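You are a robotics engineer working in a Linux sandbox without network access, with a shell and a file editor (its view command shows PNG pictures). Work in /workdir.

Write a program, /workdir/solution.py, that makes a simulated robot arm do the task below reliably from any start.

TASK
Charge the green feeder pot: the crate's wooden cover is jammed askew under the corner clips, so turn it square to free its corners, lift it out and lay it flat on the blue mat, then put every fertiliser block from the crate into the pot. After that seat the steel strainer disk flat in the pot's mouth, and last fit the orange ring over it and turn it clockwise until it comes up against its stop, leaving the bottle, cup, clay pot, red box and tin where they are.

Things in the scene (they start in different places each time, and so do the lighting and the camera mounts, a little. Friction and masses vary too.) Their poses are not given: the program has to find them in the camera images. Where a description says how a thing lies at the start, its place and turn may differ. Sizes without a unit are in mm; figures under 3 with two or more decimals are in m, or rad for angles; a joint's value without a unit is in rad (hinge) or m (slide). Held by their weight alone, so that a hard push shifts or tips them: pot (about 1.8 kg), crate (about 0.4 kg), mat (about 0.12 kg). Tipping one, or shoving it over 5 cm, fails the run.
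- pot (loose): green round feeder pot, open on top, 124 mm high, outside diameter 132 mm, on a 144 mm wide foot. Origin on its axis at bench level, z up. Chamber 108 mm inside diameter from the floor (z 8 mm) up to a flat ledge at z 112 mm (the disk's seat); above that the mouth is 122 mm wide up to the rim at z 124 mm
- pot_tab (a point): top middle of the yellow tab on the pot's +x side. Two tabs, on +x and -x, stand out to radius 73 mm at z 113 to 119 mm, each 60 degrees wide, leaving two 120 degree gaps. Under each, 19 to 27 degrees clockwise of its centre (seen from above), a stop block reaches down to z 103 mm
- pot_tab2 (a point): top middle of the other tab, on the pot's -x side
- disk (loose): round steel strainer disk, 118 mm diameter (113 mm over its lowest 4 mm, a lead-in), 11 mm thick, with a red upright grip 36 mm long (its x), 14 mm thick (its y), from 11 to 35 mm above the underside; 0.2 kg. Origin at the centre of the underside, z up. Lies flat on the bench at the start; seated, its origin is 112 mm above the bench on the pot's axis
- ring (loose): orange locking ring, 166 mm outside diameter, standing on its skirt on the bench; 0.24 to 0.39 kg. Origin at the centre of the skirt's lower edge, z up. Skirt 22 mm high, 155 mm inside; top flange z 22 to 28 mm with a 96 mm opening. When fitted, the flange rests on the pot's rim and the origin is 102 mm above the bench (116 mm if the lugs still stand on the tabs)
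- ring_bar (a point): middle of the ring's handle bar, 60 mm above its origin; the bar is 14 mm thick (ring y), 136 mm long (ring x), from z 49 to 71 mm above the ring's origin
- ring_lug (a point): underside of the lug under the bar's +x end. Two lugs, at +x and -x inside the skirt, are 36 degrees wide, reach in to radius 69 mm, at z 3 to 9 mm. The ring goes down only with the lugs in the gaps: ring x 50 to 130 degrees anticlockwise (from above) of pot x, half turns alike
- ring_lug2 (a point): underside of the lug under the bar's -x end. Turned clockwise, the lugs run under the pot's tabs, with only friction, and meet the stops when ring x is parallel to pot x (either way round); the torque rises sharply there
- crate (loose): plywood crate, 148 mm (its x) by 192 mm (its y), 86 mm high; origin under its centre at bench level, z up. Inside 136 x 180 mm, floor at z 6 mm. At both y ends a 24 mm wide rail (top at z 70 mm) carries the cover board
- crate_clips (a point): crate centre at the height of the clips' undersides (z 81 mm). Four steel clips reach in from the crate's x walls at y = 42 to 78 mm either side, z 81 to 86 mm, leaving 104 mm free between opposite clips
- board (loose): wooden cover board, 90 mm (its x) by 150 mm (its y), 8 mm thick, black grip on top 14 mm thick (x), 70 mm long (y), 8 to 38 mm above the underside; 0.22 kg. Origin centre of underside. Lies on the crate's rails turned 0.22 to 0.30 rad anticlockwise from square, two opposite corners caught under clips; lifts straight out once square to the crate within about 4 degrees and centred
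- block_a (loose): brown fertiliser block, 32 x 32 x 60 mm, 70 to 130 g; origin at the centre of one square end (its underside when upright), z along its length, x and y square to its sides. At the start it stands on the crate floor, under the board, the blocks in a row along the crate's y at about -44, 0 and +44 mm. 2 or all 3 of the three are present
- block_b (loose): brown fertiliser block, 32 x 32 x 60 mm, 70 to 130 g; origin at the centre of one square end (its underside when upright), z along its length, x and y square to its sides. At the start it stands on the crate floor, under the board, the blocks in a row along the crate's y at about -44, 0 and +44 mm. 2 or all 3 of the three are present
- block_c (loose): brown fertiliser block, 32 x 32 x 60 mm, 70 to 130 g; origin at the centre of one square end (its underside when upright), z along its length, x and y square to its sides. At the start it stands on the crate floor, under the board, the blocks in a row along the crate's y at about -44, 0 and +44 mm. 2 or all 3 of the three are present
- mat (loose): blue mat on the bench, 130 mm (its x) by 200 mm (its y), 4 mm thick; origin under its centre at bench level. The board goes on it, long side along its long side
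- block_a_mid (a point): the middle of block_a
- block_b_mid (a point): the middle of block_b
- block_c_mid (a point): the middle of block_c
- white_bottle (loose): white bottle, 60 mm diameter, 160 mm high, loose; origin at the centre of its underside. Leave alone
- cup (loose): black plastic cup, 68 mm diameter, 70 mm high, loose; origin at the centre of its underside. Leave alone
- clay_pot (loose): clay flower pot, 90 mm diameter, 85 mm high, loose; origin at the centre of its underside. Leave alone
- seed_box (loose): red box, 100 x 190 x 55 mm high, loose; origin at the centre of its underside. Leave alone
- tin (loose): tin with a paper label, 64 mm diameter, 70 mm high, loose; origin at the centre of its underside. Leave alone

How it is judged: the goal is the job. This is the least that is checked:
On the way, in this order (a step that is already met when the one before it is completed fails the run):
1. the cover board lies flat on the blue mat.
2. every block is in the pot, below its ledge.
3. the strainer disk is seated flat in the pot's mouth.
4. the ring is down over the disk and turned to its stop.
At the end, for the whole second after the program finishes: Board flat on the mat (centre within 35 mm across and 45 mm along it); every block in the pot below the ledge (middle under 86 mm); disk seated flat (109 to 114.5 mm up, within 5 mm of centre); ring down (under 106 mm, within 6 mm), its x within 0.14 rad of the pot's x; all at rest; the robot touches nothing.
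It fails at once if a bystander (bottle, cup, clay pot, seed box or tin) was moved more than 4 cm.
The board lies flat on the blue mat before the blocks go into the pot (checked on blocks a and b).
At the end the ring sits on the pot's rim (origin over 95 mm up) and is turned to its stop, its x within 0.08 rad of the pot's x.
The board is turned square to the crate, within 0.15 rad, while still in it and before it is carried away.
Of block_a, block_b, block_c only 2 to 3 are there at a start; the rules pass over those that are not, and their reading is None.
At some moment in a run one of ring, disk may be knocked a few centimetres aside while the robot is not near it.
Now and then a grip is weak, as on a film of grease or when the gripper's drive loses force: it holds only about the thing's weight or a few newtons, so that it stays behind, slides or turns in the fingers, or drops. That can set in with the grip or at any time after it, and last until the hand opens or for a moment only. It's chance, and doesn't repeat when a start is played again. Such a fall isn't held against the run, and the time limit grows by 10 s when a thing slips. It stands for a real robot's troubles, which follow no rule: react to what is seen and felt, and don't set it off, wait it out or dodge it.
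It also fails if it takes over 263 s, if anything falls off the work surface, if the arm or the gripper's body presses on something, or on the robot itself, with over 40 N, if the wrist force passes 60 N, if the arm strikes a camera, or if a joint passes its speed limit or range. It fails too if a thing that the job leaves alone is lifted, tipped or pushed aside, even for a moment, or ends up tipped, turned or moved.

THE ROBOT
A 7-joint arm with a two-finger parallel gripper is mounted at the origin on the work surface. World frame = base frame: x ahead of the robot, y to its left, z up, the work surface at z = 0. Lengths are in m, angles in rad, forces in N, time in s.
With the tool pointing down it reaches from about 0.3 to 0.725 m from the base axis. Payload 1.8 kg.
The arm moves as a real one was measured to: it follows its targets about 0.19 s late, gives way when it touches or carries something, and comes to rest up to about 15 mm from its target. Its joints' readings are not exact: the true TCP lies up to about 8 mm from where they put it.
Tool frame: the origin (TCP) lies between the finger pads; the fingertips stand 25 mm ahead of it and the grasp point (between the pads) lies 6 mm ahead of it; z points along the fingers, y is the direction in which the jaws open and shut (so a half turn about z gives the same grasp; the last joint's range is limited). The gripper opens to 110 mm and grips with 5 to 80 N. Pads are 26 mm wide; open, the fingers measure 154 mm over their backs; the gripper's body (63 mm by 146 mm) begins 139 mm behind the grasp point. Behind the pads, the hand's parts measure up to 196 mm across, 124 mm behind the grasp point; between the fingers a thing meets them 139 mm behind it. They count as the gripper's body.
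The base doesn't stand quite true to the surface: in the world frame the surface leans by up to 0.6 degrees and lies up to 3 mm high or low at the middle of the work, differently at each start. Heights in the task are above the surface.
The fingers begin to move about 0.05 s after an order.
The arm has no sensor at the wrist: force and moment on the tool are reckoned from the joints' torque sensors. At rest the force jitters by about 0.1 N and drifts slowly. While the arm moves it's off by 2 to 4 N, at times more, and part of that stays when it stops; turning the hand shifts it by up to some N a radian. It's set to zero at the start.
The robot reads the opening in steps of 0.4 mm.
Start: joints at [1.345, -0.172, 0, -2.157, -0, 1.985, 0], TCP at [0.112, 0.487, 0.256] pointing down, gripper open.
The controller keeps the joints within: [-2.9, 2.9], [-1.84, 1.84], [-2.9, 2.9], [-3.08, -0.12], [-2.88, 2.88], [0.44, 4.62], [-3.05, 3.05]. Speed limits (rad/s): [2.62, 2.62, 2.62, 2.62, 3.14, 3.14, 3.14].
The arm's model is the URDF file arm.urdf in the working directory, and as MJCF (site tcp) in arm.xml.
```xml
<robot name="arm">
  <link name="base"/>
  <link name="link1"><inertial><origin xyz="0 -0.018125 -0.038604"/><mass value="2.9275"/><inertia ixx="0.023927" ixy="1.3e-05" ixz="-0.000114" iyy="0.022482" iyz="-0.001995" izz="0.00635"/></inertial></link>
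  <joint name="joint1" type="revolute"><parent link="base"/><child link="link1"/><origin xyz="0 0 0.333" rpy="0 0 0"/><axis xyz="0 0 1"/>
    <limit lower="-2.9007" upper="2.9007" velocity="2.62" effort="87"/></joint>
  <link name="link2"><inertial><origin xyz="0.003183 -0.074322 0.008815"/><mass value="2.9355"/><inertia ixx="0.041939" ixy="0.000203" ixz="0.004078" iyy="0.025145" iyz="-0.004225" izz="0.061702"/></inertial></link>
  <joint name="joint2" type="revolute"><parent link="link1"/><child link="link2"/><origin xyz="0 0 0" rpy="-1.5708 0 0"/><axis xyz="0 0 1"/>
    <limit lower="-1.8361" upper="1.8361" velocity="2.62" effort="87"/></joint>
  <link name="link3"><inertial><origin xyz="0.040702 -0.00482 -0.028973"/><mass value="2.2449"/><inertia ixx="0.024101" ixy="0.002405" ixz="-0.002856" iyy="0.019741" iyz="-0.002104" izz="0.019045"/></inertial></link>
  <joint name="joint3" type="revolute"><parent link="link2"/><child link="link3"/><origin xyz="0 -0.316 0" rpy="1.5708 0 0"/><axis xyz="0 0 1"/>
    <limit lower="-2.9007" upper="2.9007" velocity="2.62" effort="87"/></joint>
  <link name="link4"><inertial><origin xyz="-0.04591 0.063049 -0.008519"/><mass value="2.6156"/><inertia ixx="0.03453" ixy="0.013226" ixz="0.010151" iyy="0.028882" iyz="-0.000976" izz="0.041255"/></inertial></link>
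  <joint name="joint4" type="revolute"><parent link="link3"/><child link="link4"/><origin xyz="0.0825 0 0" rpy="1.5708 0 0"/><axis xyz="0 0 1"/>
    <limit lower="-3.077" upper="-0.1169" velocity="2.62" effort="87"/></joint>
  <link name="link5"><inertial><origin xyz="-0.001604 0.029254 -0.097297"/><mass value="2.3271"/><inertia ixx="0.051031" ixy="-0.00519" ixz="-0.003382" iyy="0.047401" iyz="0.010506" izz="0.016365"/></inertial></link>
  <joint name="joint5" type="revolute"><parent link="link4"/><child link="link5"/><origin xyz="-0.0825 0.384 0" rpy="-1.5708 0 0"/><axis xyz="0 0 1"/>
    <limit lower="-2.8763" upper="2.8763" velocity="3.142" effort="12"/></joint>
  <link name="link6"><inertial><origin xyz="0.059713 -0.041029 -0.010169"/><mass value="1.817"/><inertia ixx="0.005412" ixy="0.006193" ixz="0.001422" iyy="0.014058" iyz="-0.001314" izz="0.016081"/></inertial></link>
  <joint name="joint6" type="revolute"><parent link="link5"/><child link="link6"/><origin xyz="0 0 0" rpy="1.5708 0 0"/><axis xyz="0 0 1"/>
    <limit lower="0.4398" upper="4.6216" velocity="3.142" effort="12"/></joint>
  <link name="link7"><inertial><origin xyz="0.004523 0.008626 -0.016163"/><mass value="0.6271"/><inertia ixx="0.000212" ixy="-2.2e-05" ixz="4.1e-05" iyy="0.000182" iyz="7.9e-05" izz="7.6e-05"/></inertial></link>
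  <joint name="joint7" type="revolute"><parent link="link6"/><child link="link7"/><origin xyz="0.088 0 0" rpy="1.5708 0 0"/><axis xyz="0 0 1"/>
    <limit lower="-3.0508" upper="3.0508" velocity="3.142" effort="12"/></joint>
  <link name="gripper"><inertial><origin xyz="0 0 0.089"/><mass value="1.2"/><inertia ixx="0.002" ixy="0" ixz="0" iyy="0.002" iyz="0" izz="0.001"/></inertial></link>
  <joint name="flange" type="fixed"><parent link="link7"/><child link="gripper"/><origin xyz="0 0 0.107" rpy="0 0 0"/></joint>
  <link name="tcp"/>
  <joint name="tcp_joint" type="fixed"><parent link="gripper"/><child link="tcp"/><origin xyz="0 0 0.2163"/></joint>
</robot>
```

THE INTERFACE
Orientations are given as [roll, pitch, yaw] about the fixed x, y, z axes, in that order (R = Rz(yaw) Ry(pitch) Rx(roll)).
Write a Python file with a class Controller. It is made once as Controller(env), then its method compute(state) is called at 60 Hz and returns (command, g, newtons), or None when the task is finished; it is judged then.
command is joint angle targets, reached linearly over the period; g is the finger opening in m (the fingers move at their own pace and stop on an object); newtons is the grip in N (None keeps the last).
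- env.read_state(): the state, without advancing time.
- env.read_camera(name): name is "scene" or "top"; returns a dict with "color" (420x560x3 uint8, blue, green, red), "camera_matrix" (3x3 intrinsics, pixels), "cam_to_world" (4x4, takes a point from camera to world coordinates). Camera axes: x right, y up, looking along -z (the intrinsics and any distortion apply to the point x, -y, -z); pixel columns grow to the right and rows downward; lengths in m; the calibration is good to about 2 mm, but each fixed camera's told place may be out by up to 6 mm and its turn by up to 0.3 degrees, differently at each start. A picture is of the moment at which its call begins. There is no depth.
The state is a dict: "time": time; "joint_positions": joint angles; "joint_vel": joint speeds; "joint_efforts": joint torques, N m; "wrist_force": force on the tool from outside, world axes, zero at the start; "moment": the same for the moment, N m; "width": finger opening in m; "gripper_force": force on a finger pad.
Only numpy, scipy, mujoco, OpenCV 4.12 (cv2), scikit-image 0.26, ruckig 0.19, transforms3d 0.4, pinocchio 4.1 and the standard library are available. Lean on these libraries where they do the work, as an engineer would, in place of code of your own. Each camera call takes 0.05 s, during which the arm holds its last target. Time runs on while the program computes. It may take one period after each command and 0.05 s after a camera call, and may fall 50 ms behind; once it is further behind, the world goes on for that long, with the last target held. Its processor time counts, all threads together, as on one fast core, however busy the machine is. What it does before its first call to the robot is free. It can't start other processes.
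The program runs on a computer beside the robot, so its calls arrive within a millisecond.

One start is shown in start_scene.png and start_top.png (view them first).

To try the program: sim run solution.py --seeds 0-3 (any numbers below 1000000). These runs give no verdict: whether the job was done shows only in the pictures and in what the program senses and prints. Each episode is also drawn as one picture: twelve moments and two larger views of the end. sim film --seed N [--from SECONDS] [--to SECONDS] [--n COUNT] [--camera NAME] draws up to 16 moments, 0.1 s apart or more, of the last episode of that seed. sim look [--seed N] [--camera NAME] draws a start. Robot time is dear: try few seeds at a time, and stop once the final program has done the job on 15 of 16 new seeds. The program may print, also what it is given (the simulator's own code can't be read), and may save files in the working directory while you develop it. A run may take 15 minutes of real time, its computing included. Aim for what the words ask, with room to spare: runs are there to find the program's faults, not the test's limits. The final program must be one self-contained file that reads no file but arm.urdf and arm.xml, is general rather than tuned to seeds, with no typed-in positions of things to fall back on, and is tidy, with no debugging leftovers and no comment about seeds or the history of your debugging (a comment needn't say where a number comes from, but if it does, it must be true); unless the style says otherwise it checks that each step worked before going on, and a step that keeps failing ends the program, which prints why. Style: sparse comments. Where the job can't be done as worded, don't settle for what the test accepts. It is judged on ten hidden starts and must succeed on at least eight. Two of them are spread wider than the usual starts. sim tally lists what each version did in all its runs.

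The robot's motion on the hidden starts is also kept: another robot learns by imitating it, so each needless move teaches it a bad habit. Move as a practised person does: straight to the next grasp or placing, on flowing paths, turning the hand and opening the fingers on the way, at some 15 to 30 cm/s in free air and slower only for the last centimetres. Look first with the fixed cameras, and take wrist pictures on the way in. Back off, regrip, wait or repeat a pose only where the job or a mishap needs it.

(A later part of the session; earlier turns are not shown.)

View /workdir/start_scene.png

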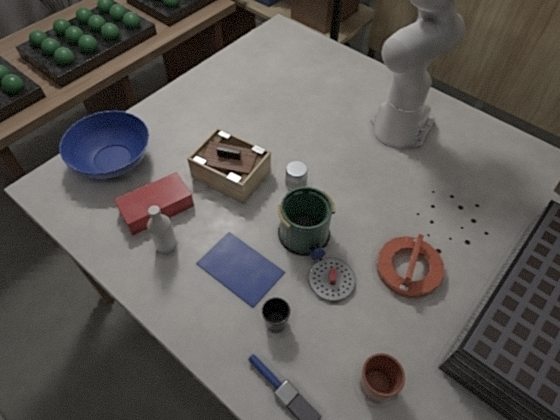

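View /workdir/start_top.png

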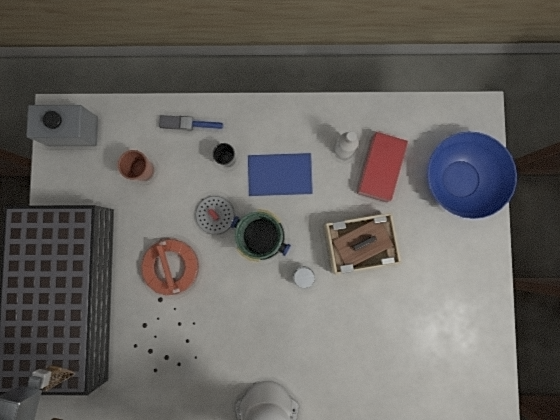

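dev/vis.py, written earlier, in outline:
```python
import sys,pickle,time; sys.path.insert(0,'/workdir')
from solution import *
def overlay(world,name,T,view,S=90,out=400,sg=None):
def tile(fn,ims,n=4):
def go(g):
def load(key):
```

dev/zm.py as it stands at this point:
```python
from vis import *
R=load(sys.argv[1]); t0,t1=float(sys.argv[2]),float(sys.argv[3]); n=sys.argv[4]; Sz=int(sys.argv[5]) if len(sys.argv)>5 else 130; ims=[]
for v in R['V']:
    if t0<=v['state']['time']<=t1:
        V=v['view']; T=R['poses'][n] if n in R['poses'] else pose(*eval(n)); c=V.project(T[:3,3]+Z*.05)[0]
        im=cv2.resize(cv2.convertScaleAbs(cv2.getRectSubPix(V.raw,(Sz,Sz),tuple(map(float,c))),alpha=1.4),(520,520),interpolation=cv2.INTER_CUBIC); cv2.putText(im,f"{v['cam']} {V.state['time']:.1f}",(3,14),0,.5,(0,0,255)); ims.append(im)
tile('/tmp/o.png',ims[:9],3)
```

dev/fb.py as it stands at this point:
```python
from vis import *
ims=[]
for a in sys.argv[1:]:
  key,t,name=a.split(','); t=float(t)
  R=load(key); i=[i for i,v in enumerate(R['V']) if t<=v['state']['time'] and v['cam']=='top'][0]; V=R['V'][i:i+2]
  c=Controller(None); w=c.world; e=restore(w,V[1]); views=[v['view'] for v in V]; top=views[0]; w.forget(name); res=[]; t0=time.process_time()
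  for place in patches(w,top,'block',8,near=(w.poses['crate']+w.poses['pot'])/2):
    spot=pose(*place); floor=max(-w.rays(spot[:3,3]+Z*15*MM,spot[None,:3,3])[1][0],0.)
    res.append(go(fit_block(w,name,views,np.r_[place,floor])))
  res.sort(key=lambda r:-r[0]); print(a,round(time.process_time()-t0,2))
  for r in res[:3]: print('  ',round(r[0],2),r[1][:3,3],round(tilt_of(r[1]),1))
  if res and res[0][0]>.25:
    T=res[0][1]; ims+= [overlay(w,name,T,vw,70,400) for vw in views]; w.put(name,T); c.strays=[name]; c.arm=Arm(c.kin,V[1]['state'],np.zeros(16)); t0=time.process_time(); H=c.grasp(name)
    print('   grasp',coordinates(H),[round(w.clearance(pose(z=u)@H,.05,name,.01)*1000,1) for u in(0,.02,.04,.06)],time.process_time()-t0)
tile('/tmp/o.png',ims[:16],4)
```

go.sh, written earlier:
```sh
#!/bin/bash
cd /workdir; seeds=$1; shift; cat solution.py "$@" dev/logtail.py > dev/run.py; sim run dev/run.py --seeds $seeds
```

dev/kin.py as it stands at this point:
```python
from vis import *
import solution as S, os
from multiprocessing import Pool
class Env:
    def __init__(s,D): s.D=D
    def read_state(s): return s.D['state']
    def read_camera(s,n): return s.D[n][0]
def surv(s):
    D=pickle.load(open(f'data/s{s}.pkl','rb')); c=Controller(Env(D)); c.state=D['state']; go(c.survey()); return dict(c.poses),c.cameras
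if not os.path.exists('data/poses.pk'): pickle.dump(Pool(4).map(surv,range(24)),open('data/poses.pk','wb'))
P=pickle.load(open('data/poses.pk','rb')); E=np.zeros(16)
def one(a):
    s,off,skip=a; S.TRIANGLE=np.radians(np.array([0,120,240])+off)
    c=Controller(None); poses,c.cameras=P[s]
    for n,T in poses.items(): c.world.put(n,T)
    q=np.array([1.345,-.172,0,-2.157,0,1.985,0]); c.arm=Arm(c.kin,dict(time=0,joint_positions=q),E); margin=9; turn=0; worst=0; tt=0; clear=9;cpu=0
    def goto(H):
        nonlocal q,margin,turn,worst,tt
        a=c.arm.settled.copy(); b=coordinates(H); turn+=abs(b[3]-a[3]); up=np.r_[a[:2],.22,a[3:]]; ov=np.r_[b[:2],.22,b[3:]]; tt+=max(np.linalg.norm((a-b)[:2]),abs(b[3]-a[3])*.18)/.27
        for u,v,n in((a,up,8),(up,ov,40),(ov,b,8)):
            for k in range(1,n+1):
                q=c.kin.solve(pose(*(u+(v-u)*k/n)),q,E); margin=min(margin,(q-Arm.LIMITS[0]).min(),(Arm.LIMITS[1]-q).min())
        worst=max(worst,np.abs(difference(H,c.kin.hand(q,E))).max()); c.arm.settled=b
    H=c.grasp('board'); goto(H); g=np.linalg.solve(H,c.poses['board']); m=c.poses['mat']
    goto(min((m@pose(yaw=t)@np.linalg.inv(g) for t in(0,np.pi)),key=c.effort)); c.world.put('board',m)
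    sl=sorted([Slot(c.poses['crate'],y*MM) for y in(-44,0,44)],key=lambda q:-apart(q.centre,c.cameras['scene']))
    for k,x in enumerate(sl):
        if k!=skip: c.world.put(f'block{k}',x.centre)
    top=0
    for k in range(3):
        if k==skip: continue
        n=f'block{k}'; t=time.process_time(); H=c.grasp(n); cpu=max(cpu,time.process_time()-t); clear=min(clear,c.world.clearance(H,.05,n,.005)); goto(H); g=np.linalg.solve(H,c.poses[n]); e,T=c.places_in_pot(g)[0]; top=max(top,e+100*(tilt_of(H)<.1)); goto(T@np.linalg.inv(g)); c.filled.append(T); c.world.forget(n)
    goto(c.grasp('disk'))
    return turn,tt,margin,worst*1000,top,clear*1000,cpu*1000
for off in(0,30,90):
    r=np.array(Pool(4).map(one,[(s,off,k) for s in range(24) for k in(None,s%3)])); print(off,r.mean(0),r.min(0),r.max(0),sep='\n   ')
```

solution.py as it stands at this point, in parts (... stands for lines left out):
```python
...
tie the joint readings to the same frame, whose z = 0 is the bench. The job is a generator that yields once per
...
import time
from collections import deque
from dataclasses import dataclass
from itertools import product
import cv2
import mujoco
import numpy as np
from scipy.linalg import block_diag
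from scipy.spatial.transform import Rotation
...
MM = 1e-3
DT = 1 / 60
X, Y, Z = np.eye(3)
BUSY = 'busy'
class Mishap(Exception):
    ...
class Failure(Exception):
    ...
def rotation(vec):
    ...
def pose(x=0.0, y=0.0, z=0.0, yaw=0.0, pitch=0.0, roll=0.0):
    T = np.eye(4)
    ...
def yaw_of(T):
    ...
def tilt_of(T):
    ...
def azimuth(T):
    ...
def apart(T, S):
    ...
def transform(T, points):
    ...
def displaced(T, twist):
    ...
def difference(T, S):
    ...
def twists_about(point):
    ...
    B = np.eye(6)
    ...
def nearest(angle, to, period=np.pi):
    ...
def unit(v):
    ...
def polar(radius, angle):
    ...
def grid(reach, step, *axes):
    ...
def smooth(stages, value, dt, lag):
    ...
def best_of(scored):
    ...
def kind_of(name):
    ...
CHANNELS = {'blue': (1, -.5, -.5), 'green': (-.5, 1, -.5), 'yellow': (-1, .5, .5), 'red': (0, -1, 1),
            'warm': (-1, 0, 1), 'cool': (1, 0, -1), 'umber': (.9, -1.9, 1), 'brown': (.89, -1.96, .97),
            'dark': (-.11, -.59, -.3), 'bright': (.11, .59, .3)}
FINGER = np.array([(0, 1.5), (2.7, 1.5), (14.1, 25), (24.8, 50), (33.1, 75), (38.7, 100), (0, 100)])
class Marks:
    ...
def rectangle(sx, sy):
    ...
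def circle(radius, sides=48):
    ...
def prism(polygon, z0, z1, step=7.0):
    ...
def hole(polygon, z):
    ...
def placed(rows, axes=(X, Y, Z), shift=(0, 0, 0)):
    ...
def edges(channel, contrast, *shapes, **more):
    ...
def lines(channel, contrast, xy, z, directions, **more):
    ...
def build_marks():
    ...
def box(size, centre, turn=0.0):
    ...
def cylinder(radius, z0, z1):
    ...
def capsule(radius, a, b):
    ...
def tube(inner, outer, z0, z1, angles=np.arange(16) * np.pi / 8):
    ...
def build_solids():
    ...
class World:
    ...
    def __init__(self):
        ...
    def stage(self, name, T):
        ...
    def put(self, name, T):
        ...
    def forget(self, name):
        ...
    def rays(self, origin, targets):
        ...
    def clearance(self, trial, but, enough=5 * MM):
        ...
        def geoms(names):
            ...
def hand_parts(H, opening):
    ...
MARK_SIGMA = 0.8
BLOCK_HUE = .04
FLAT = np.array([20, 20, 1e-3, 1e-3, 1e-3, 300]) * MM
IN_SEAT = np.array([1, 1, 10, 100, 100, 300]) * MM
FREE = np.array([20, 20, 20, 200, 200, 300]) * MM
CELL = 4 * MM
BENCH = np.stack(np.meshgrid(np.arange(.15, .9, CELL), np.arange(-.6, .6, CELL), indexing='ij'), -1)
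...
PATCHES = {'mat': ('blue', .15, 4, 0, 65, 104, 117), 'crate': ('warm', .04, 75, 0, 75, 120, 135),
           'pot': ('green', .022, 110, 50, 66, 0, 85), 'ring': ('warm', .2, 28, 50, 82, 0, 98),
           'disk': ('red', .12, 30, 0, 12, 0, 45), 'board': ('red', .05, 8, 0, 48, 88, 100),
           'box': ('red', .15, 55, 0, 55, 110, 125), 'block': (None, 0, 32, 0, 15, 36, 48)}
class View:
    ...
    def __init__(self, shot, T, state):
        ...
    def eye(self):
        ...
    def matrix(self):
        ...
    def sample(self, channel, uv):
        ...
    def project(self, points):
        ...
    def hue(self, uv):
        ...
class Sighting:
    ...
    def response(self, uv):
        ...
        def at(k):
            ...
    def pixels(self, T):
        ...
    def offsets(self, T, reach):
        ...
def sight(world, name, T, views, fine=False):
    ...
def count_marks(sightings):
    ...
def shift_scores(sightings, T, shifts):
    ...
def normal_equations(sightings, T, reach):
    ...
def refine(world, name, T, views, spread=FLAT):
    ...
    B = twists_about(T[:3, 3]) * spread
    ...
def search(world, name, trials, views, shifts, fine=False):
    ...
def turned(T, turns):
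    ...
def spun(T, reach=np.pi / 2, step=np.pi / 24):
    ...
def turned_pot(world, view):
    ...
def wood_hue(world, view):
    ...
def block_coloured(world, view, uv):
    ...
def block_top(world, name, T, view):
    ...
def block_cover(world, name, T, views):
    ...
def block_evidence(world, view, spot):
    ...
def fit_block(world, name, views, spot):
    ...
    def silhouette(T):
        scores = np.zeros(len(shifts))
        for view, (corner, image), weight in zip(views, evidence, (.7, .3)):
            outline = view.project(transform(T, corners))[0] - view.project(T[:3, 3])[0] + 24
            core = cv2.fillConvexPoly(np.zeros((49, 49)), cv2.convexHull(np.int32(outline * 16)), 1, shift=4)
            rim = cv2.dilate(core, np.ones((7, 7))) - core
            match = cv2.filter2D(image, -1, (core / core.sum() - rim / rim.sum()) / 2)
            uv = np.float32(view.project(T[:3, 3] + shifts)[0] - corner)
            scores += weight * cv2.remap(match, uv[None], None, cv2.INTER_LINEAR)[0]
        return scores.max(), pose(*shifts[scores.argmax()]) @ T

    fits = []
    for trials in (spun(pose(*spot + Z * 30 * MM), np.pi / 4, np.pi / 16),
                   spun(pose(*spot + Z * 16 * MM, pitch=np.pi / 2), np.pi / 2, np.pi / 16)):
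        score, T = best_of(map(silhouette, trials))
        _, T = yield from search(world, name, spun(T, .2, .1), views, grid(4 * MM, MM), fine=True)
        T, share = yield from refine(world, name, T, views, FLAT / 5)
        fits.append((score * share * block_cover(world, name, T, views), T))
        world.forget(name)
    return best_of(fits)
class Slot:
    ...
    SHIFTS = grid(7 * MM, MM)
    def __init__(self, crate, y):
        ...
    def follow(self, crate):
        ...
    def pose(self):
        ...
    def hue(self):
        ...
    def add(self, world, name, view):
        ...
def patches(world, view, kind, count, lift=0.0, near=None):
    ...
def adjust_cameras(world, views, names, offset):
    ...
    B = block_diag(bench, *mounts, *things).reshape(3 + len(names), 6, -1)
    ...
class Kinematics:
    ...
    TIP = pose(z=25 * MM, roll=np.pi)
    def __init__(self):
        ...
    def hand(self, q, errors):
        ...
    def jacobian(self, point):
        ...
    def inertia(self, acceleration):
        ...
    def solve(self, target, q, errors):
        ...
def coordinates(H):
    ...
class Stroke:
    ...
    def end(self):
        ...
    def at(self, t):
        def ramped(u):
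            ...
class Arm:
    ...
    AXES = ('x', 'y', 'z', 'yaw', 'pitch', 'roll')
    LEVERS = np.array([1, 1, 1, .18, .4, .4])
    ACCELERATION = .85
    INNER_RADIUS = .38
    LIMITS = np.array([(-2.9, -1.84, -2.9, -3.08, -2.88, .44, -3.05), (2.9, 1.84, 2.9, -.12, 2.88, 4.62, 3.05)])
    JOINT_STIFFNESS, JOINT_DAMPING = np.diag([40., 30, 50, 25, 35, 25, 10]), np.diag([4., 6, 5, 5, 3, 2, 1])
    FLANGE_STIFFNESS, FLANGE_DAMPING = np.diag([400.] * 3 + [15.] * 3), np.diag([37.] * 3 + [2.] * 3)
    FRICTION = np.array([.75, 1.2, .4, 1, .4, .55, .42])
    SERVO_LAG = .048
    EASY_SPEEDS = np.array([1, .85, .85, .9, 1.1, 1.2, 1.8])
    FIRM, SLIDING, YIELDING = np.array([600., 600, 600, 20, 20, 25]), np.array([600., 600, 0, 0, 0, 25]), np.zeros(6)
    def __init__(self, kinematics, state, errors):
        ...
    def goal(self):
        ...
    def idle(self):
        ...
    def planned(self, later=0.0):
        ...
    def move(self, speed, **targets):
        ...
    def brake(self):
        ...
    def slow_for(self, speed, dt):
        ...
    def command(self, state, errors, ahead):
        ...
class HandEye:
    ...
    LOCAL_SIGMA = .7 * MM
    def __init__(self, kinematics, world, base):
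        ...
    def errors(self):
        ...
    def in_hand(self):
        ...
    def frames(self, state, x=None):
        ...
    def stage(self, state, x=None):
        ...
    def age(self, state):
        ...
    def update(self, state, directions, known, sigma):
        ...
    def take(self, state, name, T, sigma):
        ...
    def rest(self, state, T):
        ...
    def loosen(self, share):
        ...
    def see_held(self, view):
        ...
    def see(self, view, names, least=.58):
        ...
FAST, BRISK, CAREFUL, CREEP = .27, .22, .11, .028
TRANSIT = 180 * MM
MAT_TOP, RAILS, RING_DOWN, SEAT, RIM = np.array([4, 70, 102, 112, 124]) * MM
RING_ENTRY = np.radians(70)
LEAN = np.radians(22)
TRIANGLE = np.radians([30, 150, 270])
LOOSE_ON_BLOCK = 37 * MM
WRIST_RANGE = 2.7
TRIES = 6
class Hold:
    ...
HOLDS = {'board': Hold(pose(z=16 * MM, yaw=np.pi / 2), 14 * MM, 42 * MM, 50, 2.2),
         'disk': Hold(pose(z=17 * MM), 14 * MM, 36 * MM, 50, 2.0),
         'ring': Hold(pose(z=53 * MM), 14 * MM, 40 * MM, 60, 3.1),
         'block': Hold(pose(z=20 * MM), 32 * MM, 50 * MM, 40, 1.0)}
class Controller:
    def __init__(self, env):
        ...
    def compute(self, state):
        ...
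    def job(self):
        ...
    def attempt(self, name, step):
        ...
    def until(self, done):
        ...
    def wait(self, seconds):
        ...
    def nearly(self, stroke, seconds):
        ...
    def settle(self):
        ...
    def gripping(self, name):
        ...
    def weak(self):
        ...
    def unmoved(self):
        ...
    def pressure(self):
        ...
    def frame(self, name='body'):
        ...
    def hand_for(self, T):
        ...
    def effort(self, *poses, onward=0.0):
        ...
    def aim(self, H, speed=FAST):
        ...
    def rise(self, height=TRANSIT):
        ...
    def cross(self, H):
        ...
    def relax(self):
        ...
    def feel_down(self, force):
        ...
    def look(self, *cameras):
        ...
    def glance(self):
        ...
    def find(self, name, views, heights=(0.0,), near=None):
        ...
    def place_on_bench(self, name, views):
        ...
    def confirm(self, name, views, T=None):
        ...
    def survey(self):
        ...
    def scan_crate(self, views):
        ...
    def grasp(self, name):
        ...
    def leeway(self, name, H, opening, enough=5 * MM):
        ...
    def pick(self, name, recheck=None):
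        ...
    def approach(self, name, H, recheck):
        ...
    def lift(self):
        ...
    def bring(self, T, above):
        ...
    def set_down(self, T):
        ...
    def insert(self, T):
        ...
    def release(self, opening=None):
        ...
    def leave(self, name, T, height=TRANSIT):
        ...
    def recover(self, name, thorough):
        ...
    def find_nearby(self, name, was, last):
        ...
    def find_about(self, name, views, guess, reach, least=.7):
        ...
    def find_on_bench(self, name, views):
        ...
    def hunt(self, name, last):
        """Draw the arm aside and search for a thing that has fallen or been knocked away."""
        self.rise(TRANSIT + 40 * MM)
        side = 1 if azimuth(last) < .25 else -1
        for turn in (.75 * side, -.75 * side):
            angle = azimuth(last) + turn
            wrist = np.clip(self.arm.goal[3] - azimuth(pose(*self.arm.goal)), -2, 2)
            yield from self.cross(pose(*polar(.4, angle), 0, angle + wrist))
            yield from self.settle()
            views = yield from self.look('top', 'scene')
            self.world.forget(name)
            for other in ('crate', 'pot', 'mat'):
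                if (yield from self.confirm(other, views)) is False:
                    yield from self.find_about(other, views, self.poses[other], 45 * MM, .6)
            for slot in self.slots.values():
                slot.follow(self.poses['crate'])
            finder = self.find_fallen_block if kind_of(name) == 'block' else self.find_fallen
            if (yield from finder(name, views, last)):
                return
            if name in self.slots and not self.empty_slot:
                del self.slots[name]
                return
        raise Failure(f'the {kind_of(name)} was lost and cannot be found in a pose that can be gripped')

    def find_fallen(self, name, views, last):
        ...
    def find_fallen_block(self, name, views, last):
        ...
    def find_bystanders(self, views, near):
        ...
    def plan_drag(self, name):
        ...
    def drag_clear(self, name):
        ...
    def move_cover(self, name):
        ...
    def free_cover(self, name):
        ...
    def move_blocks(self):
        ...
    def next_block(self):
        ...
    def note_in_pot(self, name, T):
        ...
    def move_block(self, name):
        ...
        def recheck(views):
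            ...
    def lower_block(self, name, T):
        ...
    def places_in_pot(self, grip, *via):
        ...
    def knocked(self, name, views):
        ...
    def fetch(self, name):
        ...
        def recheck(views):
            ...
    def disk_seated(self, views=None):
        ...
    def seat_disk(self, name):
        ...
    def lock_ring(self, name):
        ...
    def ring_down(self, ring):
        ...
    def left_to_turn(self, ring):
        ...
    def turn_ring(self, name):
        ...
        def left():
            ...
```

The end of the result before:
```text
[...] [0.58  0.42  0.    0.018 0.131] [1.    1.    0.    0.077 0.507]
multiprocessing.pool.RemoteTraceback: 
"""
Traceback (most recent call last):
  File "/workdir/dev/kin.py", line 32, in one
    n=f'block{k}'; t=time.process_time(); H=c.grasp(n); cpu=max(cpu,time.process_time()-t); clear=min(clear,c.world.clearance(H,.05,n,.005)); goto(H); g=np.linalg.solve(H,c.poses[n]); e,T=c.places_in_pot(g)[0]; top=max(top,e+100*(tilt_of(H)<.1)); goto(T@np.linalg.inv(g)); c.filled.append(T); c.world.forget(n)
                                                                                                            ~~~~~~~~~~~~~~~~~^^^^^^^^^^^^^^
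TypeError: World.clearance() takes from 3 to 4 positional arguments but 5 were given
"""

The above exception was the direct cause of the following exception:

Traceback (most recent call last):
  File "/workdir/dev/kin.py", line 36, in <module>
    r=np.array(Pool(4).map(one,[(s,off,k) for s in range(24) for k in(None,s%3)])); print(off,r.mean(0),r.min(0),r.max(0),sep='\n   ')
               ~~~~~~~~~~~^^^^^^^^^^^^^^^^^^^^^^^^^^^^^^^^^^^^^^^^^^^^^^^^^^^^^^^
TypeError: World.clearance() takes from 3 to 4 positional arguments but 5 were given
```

```bash
cd /workdir && sed -i 's/c.world.clearance(H,.05,n,.005)/c.leeway(n,H,.05)/; s/for off in(0,30,90)/for off in(30,)/' dev/kin.py && python dev/kin.py; cat > dev/skew.py <<'E'

_pl=Controller.places_in_pot
def _pl2(self,grip,*via):
    o=_pl(self,grip,*via)
    if len(self.filled)==1 and not via and len(o)>1:
        P=self.poses['pot']; a,b=[np.arctan2(*(x[1]-P)[1::-1,3]) for x in o[:2]]; d=np.sign(nearest(b-a,0,2*np.pi))*.36
        c=pose(*P[:2,3]); o=[(o[0][0],c@pose(yaw=d)@np.linalg.inv(c)@o[0][1])]
    return o
Controller.places_in_pot=_pl2
E
dev/go.sh 111 dev/skew.py | grep -v "scan_crate\|see "
```

```text
30
   [ 4.411 12.044  0.302  0.085  1.083  5.    14.305]
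   [ 1.896  8.42   0.253  0.036  0.563  5.    11.021]
   [ 9.107 16.982  0.478  0.115  1.727  5.    21.717]
seed 111: ran (44.52 s, 0.43 s of it while the program computed)
  peaks (forces smoothed over 0.04 s; joint_speed as a share of its limit): {'wrist_N': 6.96, 'joint_speed': 0.55}
  printed:
    [5.1]   pick board True 0.012 [ -0.7  -0.  -15.2]
    [5.3] Trying again: the grip on the board has gone weak
    [6.3]   release block in-hand fix [-0. -0.  0. -0.  0.  0.]
    [6.6]   pick board True 0.0112 [ -0.4  -0.  -15.1]
    [11.5]   set_down board -0.0007 off [1.  0.1]
    [15.1]   pick block0 True 0.0295 [-6.6  0.  -8.1]
    [19.1]   release block in-hand fix [-3.  -0.1  1.8 -0.1 -0.   1.2]
    [22.6]   pick block1 True 0.0295 [ 7.6  0.  -8.2]
    [26.6]   release block in-hand fix [ 0.9 -0.1  1.1 -0.3 -0.2  0.6]
    [29.8]   pick block2 True 0.0292 [ 7.6 -0.  -8.9]
    [29.8] Trying again: the grip on the block has gone weak
    [30.6]   release block in-hand fix [ 0.2 -0.   0.  -0.   0.  -0. ]
    [35.9] Trying again: the block was hemmed in and had to be dragged clear
    [36.9]   find_nearby block2 False
    [39.7]   find_fallen_block block2 False
    [43.2]   find_fallen_block block2 False
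    [43.2] Stopped: the block was lost and cannot be found in a pose that can be gripped
    [43.2] log 485299
seed 111 drawn, picture: /workdir/pics/film_60_111.png
1 run
```

```bash
cd /workdir && cp data/run_485299.pkl data/run_111b.pkl; python - <<'E'
import sys; sys.path.insert(0,'dev')
from vis import *
R=load('111b'); c=Controller(None); w=c.world
for v in R['V']:
    t=v['state']['time']
    if 27<t<37 and v['cam']=='scene' and 'block2' in v['poses']:
        e=restore(w,v); B=np.linalg.solve(w.poses['crate'],w.poses['block2']); c.arm=Arm(c.kin,v['state'],e.errors); H=c.grasp('block2')
        print(round(t,1),sorted(w.poses),B[:3,3]*1000,round(yaw_of(B),2),round(tilt_of(B),3),'grasp',coordinates(np.linalg.solve(w.poses['crate'],H))[3:],[round(w.clearance(hand_parts(pose(z=u)@H,.05),'block2',.02)*1000,1) for u in(0,.025,.05)])
l=[l for l in R['L'] if l['time']>30.55][0]; print([round(w.clearance(hand_parts(pose(z=u)@l['hand'],.05),'block2',.02)*1000,1) for u in(0,.025,.05)])
E
python dev/zm.py 111b 28 43 crate 110; python dev/fb.py 111b,37.5,block2 111b,41,block2 >/dev/null 2>&1; python dev/zm.py 111b 28 43 crate 110
```

View /tmp/o.png

```text
27.8 ['block2', 'board', 'crate', 'disk', 'mat', 'pot', 'ring'] [ 2.393 46.068 36.   ] -0.0 0.0 grasp [-1.571  0.384 -0.   ] [5.2, 9.5, 18.2]
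28.6 ['block2', 'board', 'crate', 'disk', 'mat', 'pot', 'ring'] [ 5.994 46.253 36.   ] -0.0 0.0 grasp [-1.571  0.384 -0.   ] [1.6, 8.7, 15.1]
31.9 ['block2', 'board', 'crate', 'disk', 'mat', 'pot', 'ring'] [ 5.917 46.297 36.005] 0.0 0.003 grasp [-1.57   0.384 -0.   ] [1.6, 8.7, 15.1]
36.8 ['block2', 'board', 'crate', 'disk', 'mat', 'pot', 'ring'] [-2.168  9.221 36.005] 0.0 0.003 grasp [ 0.001 -0.384  0.   ] [12.3, 20.0, 20.0]
[1.3, 8.9, 15.1]
```

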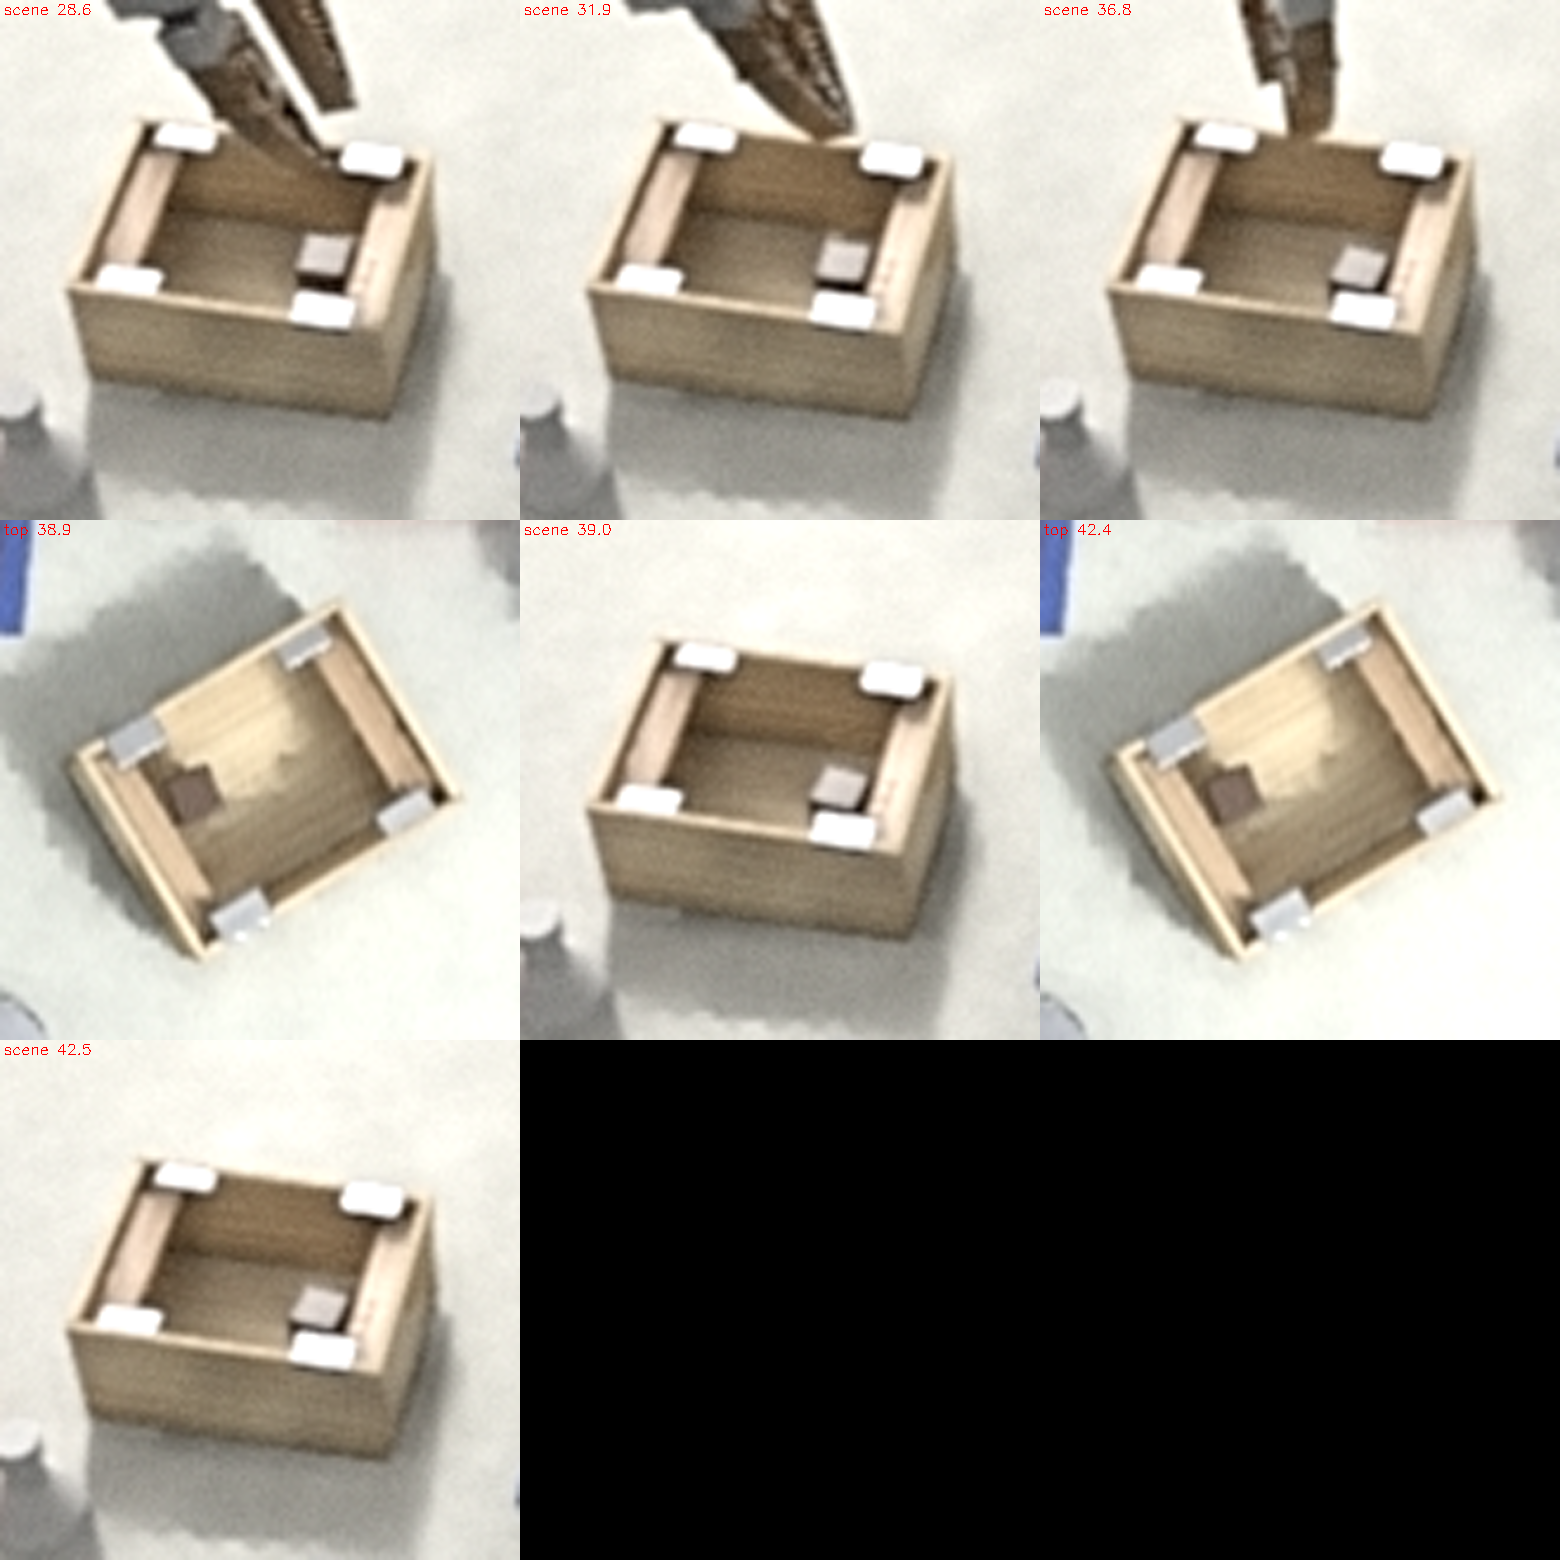

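```bash
cd /workdir && cat > dev/fb3.py <<'E'
from vis import *
import solution as S, inspect
src=inspect.getsource(fit_block).replace("        world.forget(name)\n","        LOG.append((score,share,block_cover(world,name,T,views),*[block_cover(world,name,T,[v]) for v in views],count_marks(sight(world,name,T,views,True)),tilt_of(T),*T[:2,3]));world.forget(name)\n")
LOG=[]; exec(src); ims=[]
for a in sys.argv[1:]:
  key,t,name=a.split(','); t=float(t)
  R=load(key); i=[i for i,v in enumerate(R['V']) if t<=v['state']['time'] and v['cam']=='top'][0]; V=R['V'][i:i+2]
  w=World(); e=restore(w,V[1]); views=[v['view'] for v in V]; w.forget(name); print(a)
  for place in patches(w,views[0],'block',8,near=w.poses['crate']):
    if np.linalg.norm(place-w.poses['crate'][:2,3])>.1: continue
    spot=np.r_[place,0]; spot[2]=max(-w.rays(spot+Z*.015,spot[None])[1][0],0.); LOG.clear(); sc,T=go(fit_block(w,name,views,spot)); print(spot,sc); print(np.array(LOG))
    for vw in views:
        ims+=[overlay(w,name,T,vw,80,400)]; w.forget(name); ims.append(cv2.resize(np.dstack([np.uint8(block_evidence(w,vw,spot+Z*.025)[1]*127+128)]*3),(400,400),interpolation=0))
tile('/tmp/o.png',ims[:16],4)
E
python dev/fb3.py 111b,38,block2 111b,42,block2
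```

View /tmp/o.png

```text
111b,38,block2
[ 0.522 -0.24   0.006] 0.19088856316130476
[[ 0.404  0.759  0.485  0.942  0.    57.     0.     0.521 -0.235]
 [ 0.382  0.721  0.694  0.789  0.286 40.     1.571  0.517 -0.226]]
111b,42,block2
[ 0.518 -0.236  0.006] 0.18604627511175423
[[ 0.403  0.78   0.485  0.942  0.    57.     0.     0.521 -0.235]
 [ 0.384  0.698  0.694  0.842  0.143 40.     1.571  0.517 -0.226]]
```

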